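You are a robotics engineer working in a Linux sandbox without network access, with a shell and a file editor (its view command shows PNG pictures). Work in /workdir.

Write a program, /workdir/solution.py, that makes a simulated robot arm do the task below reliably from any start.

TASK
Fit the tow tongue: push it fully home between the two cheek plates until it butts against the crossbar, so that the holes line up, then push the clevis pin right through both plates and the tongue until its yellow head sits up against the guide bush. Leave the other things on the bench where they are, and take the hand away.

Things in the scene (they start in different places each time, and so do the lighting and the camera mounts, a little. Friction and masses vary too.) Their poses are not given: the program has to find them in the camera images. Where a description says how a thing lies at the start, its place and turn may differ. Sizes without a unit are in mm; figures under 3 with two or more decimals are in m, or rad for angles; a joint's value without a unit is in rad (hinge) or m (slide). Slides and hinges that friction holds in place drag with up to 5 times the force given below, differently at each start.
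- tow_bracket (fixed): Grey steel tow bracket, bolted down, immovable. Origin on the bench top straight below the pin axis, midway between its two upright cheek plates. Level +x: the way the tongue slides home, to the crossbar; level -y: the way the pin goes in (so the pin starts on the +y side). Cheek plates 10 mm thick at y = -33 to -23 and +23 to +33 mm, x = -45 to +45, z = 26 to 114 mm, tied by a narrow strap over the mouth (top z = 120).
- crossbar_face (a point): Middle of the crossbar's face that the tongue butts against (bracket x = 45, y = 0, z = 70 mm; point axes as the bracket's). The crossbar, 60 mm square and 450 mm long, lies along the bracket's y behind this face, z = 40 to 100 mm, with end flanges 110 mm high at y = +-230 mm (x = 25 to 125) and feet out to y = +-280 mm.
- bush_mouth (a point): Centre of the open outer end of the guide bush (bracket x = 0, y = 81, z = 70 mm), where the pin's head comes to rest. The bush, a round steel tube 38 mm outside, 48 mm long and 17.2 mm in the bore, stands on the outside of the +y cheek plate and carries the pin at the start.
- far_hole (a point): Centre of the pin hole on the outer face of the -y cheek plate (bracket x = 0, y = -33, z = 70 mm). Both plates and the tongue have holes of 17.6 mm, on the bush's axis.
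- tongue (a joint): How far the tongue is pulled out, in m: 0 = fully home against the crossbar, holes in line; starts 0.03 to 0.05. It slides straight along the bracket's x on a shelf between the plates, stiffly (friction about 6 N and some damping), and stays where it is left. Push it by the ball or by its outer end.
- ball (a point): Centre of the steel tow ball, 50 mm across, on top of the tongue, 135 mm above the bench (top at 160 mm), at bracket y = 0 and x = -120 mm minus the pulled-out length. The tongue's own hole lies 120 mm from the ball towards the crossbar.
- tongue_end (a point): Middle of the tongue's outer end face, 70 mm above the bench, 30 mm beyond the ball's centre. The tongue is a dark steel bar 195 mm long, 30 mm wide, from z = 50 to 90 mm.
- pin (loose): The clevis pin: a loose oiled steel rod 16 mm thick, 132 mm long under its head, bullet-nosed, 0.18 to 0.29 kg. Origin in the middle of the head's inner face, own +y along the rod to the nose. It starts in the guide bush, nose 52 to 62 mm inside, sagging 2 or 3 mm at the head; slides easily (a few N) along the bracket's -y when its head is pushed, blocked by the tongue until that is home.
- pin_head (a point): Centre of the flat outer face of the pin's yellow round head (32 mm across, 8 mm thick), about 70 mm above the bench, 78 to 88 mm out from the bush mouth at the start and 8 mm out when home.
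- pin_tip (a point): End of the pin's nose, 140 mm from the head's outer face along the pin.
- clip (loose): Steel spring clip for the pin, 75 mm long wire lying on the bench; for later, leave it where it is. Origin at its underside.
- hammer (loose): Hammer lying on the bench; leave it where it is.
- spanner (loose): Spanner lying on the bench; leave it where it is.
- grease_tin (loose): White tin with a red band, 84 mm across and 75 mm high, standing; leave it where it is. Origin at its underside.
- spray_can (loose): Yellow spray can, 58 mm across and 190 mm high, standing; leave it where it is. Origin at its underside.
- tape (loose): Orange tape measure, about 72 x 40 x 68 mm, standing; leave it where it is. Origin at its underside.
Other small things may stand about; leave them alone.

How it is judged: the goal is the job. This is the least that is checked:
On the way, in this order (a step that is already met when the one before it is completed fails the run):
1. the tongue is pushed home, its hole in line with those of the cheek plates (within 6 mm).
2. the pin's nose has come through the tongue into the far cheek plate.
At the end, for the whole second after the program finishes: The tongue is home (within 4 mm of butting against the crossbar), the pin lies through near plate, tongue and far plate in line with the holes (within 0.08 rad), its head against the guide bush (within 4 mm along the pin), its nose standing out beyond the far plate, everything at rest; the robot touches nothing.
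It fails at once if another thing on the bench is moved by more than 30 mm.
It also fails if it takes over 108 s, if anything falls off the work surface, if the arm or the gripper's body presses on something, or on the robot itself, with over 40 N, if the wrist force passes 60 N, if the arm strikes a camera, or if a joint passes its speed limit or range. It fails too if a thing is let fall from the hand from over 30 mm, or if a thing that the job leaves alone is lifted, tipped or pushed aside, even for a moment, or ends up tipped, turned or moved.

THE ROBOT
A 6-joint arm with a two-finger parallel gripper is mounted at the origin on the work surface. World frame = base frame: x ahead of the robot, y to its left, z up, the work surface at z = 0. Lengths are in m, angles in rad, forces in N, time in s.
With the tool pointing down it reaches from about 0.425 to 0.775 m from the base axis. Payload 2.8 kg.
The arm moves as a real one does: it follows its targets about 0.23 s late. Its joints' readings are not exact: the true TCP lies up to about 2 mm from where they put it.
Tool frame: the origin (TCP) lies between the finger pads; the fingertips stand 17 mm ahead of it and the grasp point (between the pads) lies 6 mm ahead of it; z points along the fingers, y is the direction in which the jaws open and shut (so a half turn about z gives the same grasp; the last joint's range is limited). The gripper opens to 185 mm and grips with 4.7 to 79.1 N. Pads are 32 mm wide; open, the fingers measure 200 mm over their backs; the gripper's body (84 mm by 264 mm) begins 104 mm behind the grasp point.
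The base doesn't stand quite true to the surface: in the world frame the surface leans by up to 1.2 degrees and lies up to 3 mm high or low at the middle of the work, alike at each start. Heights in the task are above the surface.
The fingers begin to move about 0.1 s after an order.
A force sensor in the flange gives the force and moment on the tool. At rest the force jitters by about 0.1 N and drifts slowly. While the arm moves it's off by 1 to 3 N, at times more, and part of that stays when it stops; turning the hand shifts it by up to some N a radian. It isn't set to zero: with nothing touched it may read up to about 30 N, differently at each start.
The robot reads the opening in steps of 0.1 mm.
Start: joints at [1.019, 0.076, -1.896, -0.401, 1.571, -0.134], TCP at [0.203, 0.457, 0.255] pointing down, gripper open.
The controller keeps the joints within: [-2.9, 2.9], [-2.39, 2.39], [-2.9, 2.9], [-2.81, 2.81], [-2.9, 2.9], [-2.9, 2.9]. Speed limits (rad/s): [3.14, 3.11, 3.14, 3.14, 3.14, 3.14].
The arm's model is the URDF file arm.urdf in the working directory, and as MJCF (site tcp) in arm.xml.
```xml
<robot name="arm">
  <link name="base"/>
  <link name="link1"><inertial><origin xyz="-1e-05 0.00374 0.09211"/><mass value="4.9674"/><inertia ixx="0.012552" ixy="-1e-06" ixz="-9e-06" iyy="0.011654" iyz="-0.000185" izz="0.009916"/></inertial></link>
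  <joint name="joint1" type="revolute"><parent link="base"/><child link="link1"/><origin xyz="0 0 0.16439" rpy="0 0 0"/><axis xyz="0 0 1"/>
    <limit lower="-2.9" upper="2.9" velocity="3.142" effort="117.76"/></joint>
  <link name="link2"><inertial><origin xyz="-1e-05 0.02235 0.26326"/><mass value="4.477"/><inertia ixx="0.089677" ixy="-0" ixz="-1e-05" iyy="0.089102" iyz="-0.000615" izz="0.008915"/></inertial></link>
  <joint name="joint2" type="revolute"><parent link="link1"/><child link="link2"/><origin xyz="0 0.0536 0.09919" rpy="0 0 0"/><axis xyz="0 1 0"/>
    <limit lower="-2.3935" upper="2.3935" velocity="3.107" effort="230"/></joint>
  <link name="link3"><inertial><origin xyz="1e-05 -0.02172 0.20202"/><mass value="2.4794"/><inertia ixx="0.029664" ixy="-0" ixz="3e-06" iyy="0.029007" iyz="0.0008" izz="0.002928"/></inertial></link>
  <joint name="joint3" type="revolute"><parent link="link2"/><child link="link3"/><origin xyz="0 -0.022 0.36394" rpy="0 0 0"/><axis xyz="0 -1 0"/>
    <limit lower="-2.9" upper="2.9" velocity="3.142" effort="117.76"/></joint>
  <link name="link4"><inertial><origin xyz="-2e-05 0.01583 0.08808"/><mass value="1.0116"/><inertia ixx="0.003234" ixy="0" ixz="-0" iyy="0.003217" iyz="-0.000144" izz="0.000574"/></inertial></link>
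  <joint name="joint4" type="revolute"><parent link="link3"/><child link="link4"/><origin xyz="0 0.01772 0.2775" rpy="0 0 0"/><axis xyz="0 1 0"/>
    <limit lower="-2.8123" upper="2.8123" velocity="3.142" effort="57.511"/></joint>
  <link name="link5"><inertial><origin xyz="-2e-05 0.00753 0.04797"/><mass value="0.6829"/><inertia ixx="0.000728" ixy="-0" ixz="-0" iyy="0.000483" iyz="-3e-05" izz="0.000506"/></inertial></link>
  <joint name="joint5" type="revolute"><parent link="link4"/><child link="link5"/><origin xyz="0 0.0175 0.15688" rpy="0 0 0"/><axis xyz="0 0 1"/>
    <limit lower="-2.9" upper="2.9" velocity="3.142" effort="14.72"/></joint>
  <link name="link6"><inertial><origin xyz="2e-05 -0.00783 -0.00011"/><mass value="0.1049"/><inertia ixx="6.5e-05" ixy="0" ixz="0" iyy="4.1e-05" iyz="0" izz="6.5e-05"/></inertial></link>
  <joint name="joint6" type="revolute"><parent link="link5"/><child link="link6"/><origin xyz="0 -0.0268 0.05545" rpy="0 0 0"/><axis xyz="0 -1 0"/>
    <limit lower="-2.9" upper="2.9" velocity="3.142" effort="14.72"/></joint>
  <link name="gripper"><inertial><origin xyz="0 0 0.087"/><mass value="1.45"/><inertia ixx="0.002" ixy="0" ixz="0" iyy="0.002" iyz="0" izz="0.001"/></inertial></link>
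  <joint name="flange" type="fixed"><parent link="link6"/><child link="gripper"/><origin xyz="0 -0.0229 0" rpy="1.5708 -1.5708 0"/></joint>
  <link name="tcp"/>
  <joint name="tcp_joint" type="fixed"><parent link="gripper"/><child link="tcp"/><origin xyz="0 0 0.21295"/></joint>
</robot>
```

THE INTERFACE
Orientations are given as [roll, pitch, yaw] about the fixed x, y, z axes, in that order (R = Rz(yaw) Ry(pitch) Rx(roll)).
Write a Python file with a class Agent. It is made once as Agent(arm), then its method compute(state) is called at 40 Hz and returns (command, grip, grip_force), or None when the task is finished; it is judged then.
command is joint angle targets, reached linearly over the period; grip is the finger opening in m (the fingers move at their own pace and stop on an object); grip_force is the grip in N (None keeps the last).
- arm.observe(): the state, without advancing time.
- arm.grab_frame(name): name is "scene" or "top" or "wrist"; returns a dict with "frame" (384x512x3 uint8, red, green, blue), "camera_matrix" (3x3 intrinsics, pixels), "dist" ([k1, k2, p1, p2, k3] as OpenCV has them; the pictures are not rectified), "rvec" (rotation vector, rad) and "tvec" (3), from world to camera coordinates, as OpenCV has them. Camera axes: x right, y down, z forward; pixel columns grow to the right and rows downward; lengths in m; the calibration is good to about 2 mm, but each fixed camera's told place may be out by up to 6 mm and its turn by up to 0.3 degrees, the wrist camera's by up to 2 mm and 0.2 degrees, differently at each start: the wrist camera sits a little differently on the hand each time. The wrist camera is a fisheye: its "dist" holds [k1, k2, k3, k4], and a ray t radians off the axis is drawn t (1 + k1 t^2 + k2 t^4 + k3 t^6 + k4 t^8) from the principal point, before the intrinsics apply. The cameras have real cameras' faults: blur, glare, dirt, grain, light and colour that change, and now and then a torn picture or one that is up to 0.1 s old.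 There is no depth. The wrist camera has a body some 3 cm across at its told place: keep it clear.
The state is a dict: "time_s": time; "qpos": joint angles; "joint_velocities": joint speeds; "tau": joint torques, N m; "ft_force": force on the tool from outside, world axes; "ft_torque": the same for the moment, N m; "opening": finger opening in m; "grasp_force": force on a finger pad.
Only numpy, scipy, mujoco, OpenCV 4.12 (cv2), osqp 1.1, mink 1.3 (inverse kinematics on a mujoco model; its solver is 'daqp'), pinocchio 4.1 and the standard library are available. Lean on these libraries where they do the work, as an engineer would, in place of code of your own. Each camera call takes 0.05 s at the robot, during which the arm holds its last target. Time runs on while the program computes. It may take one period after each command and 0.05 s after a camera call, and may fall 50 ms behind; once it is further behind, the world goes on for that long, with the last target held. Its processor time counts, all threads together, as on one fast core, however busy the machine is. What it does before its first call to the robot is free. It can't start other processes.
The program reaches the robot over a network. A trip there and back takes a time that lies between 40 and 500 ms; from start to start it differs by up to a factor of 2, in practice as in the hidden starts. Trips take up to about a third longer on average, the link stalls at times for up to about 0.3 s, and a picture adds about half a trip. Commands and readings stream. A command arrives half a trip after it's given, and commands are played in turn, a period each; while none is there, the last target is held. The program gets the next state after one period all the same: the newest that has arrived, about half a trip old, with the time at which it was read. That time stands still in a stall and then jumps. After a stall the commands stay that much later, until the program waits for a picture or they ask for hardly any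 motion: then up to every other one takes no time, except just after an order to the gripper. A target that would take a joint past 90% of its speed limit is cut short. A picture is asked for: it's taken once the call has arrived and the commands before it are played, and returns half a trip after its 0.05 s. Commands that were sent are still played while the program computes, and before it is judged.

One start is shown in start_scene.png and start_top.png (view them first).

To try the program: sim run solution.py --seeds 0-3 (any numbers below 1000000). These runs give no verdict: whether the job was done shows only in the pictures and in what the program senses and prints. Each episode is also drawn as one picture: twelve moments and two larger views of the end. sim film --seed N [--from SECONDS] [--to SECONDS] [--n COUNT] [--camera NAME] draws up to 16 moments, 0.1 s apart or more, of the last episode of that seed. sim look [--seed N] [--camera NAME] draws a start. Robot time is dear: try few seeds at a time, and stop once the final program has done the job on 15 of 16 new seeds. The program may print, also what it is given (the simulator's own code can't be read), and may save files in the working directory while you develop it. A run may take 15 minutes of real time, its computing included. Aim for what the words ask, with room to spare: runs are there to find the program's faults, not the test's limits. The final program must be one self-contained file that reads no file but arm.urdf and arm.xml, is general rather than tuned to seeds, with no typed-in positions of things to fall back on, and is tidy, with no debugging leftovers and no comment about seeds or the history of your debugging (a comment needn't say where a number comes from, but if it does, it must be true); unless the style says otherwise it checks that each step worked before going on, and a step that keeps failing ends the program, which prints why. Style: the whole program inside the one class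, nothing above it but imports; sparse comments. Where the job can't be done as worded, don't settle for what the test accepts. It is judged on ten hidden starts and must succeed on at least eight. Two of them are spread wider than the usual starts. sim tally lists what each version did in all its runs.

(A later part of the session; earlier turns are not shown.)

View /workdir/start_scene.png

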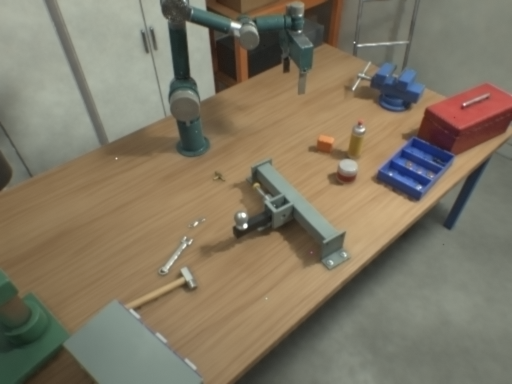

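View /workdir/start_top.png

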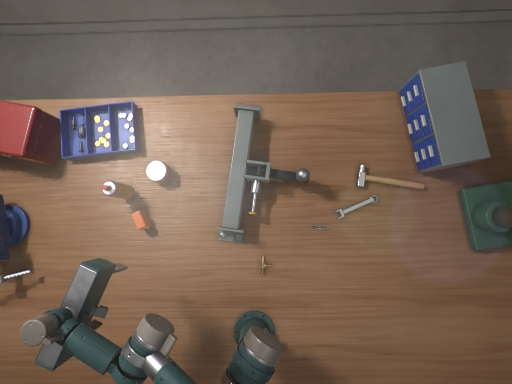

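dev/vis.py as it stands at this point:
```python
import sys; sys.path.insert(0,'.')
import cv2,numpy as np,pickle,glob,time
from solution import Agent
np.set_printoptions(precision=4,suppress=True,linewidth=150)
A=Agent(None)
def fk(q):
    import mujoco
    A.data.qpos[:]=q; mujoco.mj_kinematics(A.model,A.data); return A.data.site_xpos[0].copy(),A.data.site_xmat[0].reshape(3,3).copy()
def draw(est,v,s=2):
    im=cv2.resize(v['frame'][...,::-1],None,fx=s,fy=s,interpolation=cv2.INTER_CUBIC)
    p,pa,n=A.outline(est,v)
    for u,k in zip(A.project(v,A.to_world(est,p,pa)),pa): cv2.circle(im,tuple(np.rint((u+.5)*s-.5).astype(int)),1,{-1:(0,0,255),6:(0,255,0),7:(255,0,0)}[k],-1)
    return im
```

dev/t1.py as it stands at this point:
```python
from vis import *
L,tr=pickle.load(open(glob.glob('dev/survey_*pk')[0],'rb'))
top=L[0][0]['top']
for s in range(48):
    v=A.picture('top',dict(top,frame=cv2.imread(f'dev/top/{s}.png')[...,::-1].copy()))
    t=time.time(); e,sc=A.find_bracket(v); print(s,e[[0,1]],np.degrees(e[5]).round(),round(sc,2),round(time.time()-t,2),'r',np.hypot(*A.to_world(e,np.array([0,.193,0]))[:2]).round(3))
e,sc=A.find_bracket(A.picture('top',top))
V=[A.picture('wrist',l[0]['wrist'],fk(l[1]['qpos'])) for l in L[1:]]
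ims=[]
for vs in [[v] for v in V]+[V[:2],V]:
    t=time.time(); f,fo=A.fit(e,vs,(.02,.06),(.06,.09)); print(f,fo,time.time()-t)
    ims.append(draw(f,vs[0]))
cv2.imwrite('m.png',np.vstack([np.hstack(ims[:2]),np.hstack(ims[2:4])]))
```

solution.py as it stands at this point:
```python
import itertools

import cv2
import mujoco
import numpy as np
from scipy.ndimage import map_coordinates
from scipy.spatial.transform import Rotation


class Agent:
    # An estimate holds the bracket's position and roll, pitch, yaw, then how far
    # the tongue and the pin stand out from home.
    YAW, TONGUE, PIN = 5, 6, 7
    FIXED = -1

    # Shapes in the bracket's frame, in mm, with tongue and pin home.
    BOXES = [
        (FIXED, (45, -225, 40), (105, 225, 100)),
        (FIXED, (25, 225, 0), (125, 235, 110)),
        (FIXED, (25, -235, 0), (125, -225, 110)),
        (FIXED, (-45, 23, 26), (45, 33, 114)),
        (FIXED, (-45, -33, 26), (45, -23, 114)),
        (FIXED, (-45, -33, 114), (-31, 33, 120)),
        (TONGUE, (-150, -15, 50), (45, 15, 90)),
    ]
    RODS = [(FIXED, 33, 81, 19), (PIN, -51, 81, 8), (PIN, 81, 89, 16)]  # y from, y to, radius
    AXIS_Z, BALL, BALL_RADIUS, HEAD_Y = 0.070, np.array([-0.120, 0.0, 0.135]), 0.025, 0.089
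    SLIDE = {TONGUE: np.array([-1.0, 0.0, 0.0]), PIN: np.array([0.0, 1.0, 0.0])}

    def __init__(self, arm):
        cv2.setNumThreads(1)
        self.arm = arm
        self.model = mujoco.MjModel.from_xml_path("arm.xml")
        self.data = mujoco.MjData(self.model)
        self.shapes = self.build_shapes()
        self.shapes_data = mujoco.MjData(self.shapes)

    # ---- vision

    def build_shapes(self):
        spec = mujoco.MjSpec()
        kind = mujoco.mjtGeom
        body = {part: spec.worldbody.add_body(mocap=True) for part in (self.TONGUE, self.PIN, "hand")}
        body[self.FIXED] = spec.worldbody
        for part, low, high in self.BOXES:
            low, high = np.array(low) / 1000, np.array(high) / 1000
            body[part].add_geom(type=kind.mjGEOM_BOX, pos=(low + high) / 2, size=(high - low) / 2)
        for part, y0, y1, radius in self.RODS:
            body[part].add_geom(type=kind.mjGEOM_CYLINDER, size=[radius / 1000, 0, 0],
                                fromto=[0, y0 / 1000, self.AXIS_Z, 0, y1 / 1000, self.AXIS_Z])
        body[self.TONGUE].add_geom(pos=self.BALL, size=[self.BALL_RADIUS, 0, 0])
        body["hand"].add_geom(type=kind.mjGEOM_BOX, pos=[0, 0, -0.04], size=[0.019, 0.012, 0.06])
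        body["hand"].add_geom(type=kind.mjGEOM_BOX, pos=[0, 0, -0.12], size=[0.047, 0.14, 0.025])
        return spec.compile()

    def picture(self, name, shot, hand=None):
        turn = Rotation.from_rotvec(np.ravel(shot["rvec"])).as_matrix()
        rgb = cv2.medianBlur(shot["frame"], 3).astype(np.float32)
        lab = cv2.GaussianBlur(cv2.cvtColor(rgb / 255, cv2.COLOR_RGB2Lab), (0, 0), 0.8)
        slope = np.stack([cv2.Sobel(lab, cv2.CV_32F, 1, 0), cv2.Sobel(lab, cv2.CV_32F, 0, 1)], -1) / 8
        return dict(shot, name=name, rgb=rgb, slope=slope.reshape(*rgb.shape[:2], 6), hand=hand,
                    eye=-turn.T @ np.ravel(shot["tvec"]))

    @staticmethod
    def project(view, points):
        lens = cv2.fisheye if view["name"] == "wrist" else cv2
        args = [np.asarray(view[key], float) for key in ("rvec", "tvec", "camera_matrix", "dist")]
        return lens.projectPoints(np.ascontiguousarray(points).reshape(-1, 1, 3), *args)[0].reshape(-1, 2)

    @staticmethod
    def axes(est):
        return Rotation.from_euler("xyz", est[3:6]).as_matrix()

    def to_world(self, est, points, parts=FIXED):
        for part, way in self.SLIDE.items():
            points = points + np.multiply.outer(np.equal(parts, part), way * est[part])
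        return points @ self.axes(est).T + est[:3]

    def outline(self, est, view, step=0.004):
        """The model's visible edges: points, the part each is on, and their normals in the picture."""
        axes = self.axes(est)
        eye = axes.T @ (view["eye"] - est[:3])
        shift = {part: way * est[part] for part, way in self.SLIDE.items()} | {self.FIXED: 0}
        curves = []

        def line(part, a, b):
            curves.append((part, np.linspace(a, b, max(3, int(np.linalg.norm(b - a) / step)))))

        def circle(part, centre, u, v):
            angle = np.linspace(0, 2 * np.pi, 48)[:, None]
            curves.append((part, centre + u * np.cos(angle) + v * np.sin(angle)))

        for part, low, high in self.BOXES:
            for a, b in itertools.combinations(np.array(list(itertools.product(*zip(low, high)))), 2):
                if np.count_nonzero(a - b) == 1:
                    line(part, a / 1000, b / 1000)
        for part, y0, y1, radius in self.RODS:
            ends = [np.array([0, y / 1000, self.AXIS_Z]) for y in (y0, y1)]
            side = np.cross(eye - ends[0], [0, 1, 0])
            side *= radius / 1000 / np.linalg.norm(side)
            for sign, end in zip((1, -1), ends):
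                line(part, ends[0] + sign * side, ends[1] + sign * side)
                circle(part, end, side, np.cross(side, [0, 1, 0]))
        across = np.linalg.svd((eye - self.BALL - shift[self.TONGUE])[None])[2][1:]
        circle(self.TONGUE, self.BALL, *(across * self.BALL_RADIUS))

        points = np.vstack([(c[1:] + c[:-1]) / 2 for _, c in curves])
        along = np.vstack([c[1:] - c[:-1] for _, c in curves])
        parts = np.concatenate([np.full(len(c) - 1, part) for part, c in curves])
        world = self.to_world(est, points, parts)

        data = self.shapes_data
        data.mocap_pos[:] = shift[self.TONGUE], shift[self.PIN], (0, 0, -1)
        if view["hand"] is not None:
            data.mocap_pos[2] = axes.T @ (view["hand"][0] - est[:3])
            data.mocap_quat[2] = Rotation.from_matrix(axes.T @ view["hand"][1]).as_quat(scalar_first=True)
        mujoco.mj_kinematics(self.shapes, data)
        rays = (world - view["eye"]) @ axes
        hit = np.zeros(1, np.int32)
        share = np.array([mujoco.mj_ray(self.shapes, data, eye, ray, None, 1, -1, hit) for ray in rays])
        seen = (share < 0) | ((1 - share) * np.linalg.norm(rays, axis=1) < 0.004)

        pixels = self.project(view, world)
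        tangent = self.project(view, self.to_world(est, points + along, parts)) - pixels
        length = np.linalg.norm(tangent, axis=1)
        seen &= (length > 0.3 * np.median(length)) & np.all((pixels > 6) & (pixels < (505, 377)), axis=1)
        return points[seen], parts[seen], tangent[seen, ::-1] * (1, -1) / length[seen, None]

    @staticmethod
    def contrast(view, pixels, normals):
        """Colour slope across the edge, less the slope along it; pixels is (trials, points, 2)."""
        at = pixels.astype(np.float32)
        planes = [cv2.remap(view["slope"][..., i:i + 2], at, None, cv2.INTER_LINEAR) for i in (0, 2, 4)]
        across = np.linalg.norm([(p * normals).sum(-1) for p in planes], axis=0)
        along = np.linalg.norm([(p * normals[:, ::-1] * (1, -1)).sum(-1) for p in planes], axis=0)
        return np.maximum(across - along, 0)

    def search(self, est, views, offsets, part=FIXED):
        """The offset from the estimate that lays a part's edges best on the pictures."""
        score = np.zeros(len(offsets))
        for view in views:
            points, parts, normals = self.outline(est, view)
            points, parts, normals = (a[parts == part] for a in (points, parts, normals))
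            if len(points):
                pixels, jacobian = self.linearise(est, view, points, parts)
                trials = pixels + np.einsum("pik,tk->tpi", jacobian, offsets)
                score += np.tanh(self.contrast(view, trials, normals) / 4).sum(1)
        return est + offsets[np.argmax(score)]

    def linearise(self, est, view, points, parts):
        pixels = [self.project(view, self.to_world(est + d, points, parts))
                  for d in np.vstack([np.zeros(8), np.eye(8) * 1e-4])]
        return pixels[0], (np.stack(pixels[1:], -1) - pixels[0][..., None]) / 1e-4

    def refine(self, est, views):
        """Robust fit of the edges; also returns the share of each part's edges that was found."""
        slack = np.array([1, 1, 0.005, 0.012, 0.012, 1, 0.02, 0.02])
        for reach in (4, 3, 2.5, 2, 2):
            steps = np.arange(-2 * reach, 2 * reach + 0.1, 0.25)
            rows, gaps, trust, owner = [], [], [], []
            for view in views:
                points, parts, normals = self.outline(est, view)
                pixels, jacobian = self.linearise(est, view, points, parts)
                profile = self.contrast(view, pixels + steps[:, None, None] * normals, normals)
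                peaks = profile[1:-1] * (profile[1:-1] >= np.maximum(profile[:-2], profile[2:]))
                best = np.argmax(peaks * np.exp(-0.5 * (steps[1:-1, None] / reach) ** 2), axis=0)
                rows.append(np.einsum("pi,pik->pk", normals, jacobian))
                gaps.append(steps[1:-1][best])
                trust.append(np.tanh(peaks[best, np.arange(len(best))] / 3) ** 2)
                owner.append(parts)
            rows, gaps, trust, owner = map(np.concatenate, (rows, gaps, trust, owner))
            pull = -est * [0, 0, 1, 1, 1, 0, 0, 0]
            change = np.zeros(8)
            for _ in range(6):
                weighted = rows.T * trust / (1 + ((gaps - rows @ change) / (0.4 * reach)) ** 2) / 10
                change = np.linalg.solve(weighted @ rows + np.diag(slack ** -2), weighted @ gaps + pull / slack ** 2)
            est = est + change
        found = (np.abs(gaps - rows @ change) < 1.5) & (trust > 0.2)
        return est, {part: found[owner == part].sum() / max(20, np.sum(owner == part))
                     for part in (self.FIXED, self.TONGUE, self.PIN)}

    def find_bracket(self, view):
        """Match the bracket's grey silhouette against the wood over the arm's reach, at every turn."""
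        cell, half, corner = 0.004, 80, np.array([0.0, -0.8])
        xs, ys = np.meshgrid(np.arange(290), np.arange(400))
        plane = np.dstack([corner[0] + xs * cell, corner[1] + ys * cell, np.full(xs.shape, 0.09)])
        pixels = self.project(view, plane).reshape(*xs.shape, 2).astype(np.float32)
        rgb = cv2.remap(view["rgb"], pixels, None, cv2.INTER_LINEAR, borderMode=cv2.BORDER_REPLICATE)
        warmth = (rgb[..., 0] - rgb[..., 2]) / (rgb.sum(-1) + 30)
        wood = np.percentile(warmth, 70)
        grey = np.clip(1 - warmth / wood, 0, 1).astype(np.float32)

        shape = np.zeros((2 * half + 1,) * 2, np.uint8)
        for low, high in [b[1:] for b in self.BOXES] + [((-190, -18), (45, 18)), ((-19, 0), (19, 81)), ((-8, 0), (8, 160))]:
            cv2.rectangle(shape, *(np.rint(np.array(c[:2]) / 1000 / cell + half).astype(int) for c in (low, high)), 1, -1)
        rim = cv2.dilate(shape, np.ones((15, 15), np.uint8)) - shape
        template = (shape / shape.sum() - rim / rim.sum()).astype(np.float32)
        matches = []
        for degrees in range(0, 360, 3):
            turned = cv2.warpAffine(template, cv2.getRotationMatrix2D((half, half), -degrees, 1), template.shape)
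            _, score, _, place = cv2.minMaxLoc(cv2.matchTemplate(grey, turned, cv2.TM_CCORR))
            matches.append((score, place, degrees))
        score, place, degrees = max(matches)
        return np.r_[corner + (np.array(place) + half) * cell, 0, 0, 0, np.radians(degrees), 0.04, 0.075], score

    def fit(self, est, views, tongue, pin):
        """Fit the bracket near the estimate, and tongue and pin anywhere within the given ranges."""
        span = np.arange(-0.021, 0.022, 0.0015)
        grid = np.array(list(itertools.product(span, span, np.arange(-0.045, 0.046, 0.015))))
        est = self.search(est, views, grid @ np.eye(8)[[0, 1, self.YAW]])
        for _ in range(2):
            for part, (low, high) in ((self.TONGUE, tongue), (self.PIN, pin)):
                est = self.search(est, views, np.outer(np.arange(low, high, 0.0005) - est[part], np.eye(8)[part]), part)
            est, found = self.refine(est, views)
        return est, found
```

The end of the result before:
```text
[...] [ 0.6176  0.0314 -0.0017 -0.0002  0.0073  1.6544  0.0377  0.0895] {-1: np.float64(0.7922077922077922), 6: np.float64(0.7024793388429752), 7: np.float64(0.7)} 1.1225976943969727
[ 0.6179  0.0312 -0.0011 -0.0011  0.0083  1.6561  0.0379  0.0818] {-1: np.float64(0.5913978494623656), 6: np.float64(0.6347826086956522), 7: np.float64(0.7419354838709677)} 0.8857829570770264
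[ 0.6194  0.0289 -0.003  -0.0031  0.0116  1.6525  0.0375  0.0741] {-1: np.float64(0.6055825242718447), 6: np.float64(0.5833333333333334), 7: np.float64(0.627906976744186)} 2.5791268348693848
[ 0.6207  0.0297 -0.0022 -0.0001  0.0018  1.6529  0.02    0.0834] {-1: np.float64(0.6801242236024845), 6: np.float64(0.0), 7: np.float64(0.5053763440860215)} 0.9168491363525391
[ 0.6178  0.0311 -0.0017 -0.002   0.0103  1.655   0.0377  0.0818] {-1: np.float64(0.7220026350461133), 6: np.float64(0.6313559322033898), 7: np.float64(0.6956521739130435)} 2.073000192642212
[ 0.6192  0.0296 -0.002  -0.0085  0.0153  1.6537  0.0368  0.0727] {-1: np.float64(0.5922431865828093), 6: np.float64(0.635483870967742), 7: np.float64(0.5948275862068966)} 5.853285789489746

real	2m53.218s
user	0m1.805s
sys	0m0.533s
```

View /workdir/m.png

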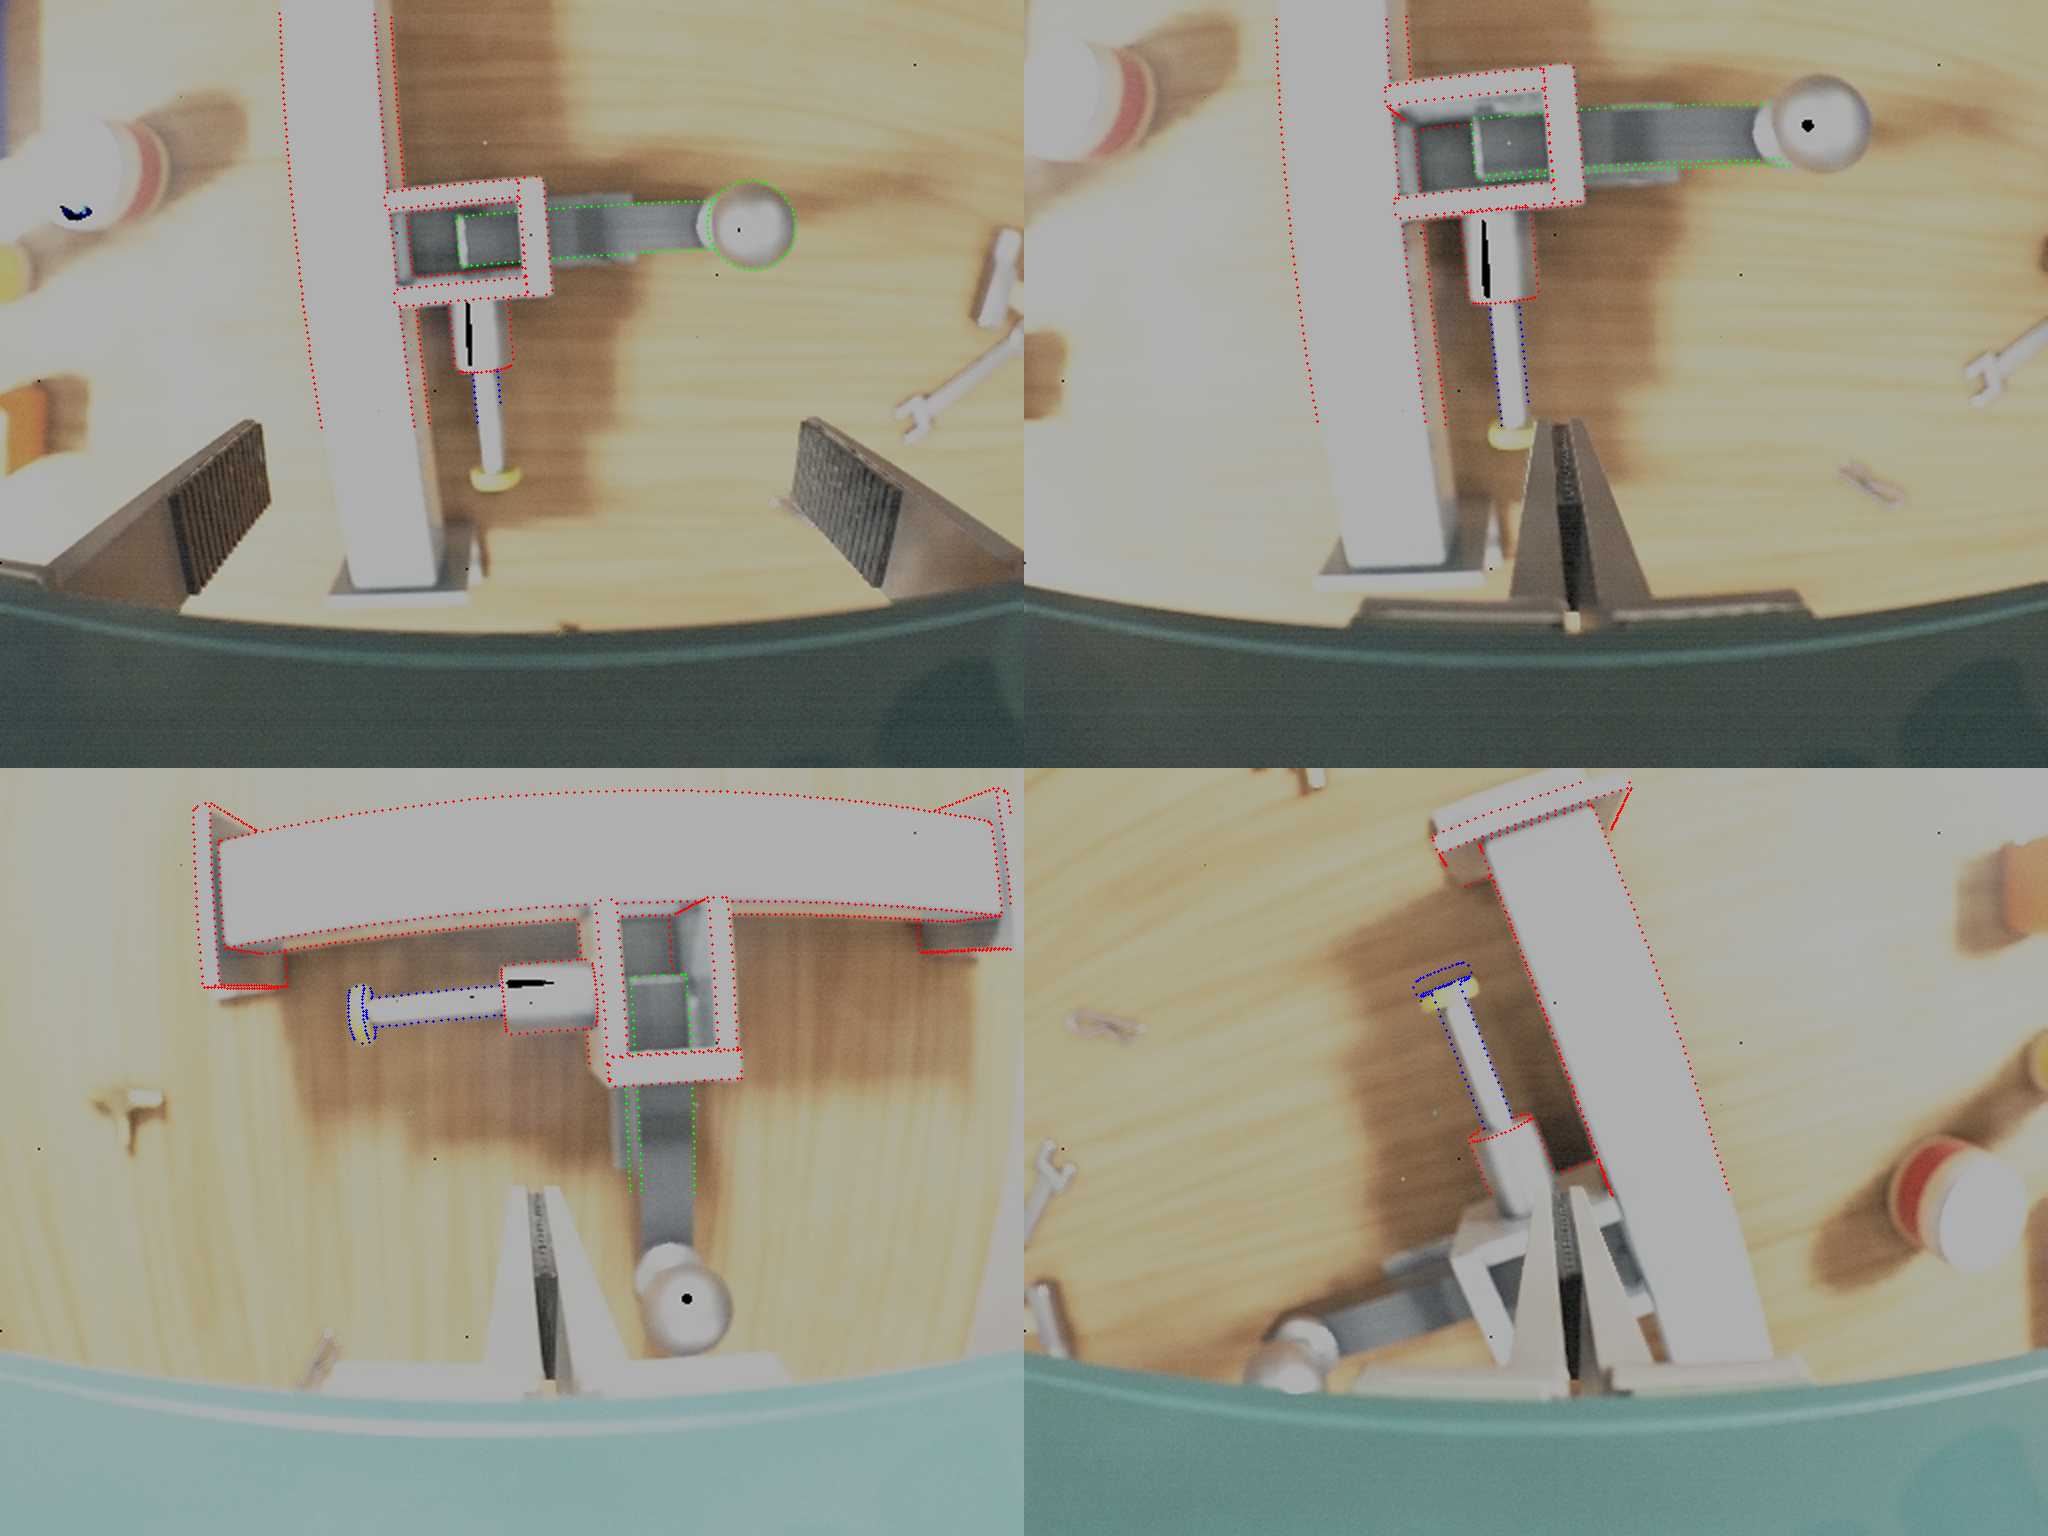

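```bash
cd /workdir; python - <<'E'
s=open('solution.py').read()
s=s.replace("from scipy.ndimage import map_coordinates\n","")
s=s.replace("""        body["hand"].add_geom(type=kind.mjGEOM_BOX, pos=[0, 0, -0.12], size=[0.047, 0.14, 0.025])\n""",
"""        body["hand"].add_geom(type=kind.mjGEOM_BOX, pos=[0, 0, -0.1], size=[0.02, 0.14, 0.002])\n""")
s=s.replace("axis=1) < 0.004)","axis=1) < 0.006)")
s=s.replace("""        self.shapes_data = mujoco.MjData(self.shapes)
""","""        self.shapes_data = mujoco.MjData(self.shapes)
        self.state = self.q = self.est = None
        self.steps = self.job()

    def compute(self, state):
        self.state = state
        if self.q is None:
            self.q = np.array(state["qpos"])
        try:
            next(self.steps)
        except StopIteration:
            return None
        except self.Failure as why:
            print("Stopped:", why)
            return None
        return self.q.copy(), 0.0, self.GRIP_FORCE

    # ---- the job

    def job(self):
        yield from self.locate()
        yield from self.seat_tongue()
        yield from self.seat_pin()
        print("Tongue and pin are home.")

    def locate(self):
        for camera in ("top", "scene", "top"):
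            self.est = self.find_bracket(self.picture(camera, self.arm.grab_frame(camera)))
            views = []
            for spot in self.LOOK_SPOTS:
                views.append((yield from self.look_from(spot)))
            self.est, found = self.fit(self.align(self.est, views[0]), views, (0.02, 0.06))
            print(self.est, found)
            if min(found.values()) > 0.35:
                return
        raise self.Failure("the bracket was not recognised in the pictures")

    def seat_tongue(self):
        home = self.BALL + [-self.BALL_RADIUS - self.FINGER, 0, 0]
        for _ in range(3):
            butted = yield from self.push(self.TONGUE, home, self.est[self.TONGUE])
            yield from self.inspect()
            if butted and self.est[self.TONGUE] < 0.0025:
                return
        raise self.Failure("the tongue does not go home")

    def seat_pin(self):
        home = np.array([0, self.HEAD_Y + self.FINGER, self.AXIS_Z + 0.006])
        for _ in range(3):
            butted = yield from self.push(self.PIN, home, self.est[self.PIN])
            yield from self.inspect()
            if butted and self.est[self.PIN] < 0.003:
                return
        raise self.Failure("the pin does not go home")

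    def inspect(self):
        view = yield from self.look_from(self.LOOK_SPOTS[-1])
        est, found = self.fit(self.est, [view], (-0.005, 0.06))
        print(self.state["time_s"], est, found)
        self.est[[self.TONGUE, self.PIN]] = est[[self.TONGUE, self.PIN]]

    def look_from(self, spot):
        yield from self.travel(self.to_world(self.est, np.array(spot)), self.hand_axes(self.PIN))
        yield from self.settle()
        return self.picture("wrist", self.arm.grab_frame("wrist"), self.tcp(self.q))

    def push(self, part, home, out):
        \"\"\"Push a part in with the back of the shut fingers until it butts; home is the TCP's place then.\"\"\"
        way = -self.axes(self.est) @ self.SLIDE[part]
        home, turn = self.to_world(self.est, home), self.hand_axes(part)
        gap = out + 0.014
        start = home - way * gap
        yield from self.travel(np.r_[start[:2], self.CLEAR_Z], turn)
        yield from self.line(start, 0.08)
        yield from self.settle()
        zero = np.array(self.state["ft_force"])
        self.mark = (part, home, way, zero)
        drag, butted = [], False
        while gap > -0.008:
            force = (zero - self.state["ft_force"]) @ way
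            near = gap < 0.007
            if not near:
                drag.append(force)
            if force > (np.median(drag[-40:]) + 12 if near else 38):
                butted = near
                break
            gap -= (0.001 if near else 0.004) * self.DT
            self.q = self.solve(home - way * gap, turn, self.q)
            yield
        print(part, gap, force, np.median(drag[-40:]))
        yield from self.line(home - way * (gap + 0.015), 0.03)
        self.mark = None
        yield from self.line(np.r_[self.tcp(self.q)[0][:2], self.CLEAR_Z], 0.15)
        return butted

    # ---- motion

    def hand_axes(self, part):
        \"\"\"Fingers square to the bench, their backs square to the way the part slides.\"\"\"
        turn = -np.pi / 2 if part == self.TONGUE else 0.0
        if np.sin(self.est[self.YAW] - np.arctan2(self.est[1], self.est[0])) < 0:
            turn = -turn
        return self.axes(self.est) @ Rotation.from_euler("xyz", [np.pi, 0, turn]).as_matrix()

    def tcp(self, q):
        self.data.qpos[:] = q
        mujoco.mj_kinematics(self.model, self.data)
        site = self.data.site("tcp")
        return site.xpos.copy(), site.xmat.reshape(3, 3).copy()

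    def solve(self, place, turn, q):
        jacobian = np.zeros((6, 6))
        for _ in range(60):
            at, axes = self.tcp(q)
            error = np.r_[place - at, Rotation.from_matrix(turn @ axes.T).as_rotvec()]
            if np.abs(error).max() < 1e-6:
                q = (q + np.pi) % (2 * np.pi) - np.pi
                if np.all(np.abs(q) < self.model.jnt_range[:, 1] - 0.02):
                    return q
                break
            mujoco.mj_comPos(self.model, self.data)
            mujoco.mj_jacSite(self.model, self.data, jacobian[:3], jacobian[3:], self.data.site("tcp").id)
            step = np.linalg.lstsq(jacobian, error)[0]
            q = q + step * min(1, 0.3 / np.abs(step).max())
        raise self.Failure(f"the hand cannot reach {np.round(place, 3)}")

    def ramp(self, seconds):
        u = np.linspace(0, 1, int(seconds / self.DT) + 1)[1:]
        return u * u * (3 - 2 * u)

    def travel(self, place, turn):
        start = self.q
        change = self.solve(place, turn, start) - start
        for u in self.ramp(0.6 + np.max(np.abs(change) / self.JOINT_PACE)):
            self.q = start + u * change
            yield

    def line(self, place, speed):
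        start, turn = self.tcp(self.q)
        for u in self.ramp(0.3 + np.linalg.norm(place - start) / speed):
            self.q = self.solve(start + u * (place - start), turn, self.q)
            yield

    def settle(self):
        still = 0
        for _ in range(int(4 / self.DT)):
            yield
            there = np.abs(self.state["qpos"] - self.q).max() < 0.003
            still = still + 1 if there and np.abs(self.state["joint_velocities"]).max() < 0.01 else 0
            if still >= 8:
                return
        raise self.Failure("the arm does not settle on its target")
""")
s=s.replace("""class Agent:
""","""class Agent:
    class Failure(Exception):
        pass

    DT = 0.025
    GRIP_FORCE = 60.0
    FINGER = 0.008  # from the TCP to the back of a shut finger
    CLEAR_Z = 0.24
    JOINT_PACE = np.array([0.6, 0.5, 0.5, 0.7, 0.9, 1.1])
    LOOK_SPOTS = [(-0.085, -0.05, 0.28), (-0.085, 0.08, 0.28)]  # TCP in the bracket's frame

""")
s=s.replace("0.04, 0.075], score","0.04, 0.075]").replace("score, place, degrees = max(matches)","_, place, degrees = max(matches)")
s=s.replace("for part in (self.FIXED, self.TONGUE, self.PIN)}","for part in (self.FIXED, self.TONGUE)}")
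s=s[:s.index("    def fit(")]+'''    def align(self, est, view):
        span = np.arange(-0.024, 0.025, 0.002)
        grid = np.array(list(itertools.product(span, span, np.arange(-0.045, 0.046, 0.015))))
        return self.search(est, [view], grid @ np.eye(8)[[0, 1, self.YAW]])

    def find_head(self, est, view):
        """How far the pin stands out, from the yellow of its head along the bush's axis."""
        outs = np.arange(-0.016, 0.105, 0.0005)
        arc = np.linspace(-1.1, 1.1, 15)
        rim = np.column_stack([0.016 * np.sin(arc), np.full(15, self.HEAD_Y - 0.004), self.AXIS_Z + 0.016 * np.cos(arc)])
        points = rim + outs[:, None, None] * self.SLIDE[self.PIN]
        pixels = self.project(view, self.to_world(est, points.reshape(-1, 3))).reshape(len(outs), -1, 2)
        red, green, blue = cv2.remap(view["rgb"], pixels.astype(np.float32), None, cv2.INTER_LINEAR).T
        yellow = (green - blue - np.abs(red - green)).mean(0)
        score = np.convolve(yellow, np.r_[-np.ones(8), np.ones(17), -np.ones(8)] / 16, "same")
        best = 16 + np.argmax(score[16:-16])
        return outs[best], score[best]

    def fit(self, est, views, tongue):
        for _ in range(2):
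            offsets = np.outer(np.arange(*tongue, 0.0005) - est[self.TONGUE], np.eye(8)[self.TONGUE])
            est = self.search(est, views, offsets, self.TONGUE)
            est[self.PIN], yellow = self.find_head(est, views[-1])
            est, found = self.refine(est, views)
        print("head", self.find_head(est, views[-1]))
        return est, found
'''
open('solution.py','w').write(s)
E
cat > dev/mk.sh <<'E'
# solution + recorder -> dev/rec.py
sed 's/^class Agent:/class Base:/' solution.py > dev/rec.py
cat >> dev/rec.py <<'P'

import pickle, time
np.set_printoptions(precision=4,suppress=True,linewidth=200)
class Agent(Base):
    def __init__(s,arm):
        super().__init__(arm); s.tr=[]; s.pics=[]; s.mark=None
    def picture(s,name,shot,hand=None):
        s.pics.append((name,shot,hand,None if s.est is None else s.est.copy())); return super().picture(name,shot,hand)
    def compute(s,st):
        r=super().compute(st); s.tr.append((s.q.copy(),st,s.mark))
        if r is None:
            n=f'dev/log_{time.time()*100:.0f}.pk'; print(n); pickle.dump((s.pics,s.tr),open(n,'wb'))
        return r
P
E
cat > dev/t1.py <<'E'
from vis import *
L,tr=pickle.load(open(glob.glob('dev/survey_*pk')[0],'rb'))
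top=L[0][0]['top']; ims=[]
for s in range(48):
    v=A.picture('top',dict(top,frame=cv2.imread(f'dev/top/{s}.png')[...,::-1].copy()))
    e=A.find_bracket(v); ims.append(draw(e,v,1)[70:270,130:340])
cv2.imwrite('m.png',np.vstack([np.hstack(ims[i:i+8]) for i in range(0,48,8)]))
print(A.find_bracket(A.picture('scene',L[0][0]['scene'])))
e=A.find_bracket(A.picture('top',top))
V=[A.picture('wrist',l[0]['wrist'],fk(l[1]['qpos'])) for l in L[1:]]
for vs in [[v] for v in V]:
    t=time.time(); f,fo=A.fit(A.align(e,vs[0]),vs,(.02,.06)); print(f,fo,time.time()-t)
E
python dev/t1.py
```

View /workdir/m.png

```text
[0.604  0.036  0.     0.     0.     1.6755 0.04   0.075 ]
head (np.float64(0.07400000000000008), np.float64(17.675569891929626))
[ 0.618   0.0317 -0.0035 -0.0044  0.0063  1.6543  0.0383  0.0742] {-1: np.float64(0.773851590106007), 6: np.float64(0.6942148760330579)} 1.5345964431762695
head (np.float64(0.06650000000000007), np.float64(10.357230629771948))
[ 0.6184  0.0314 -0.0029 -0.0077  0.0069  1.6537  0.0384  0.0736] {-1: np.float64(0.6846689895470384), 6: np.float64(0.6149068322981367)} 1.1707830429077148
head (np.float64(0.07350000000000008), np.float64(16.52702657133341))
[ 0.6194  0.029  -0.0031 -0.0059  0.0103  1.6522  0.0377  0.0741] {-1: np.float64(0.5954106280193237), 6: np.float64(0.6540880503144654)} 2.3091542720794678
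head (np.float64(0.07400000000000008), np.float64(22.53219013288617))
[ 0.6205  0.0301 -0.0039 -0.0016  0.0056  1.657   0.0368  0.0737] {-1: np.float64(0.7446808510638298), 6: np.float64(0.7019230769230769)} 1.0129258632659912
```

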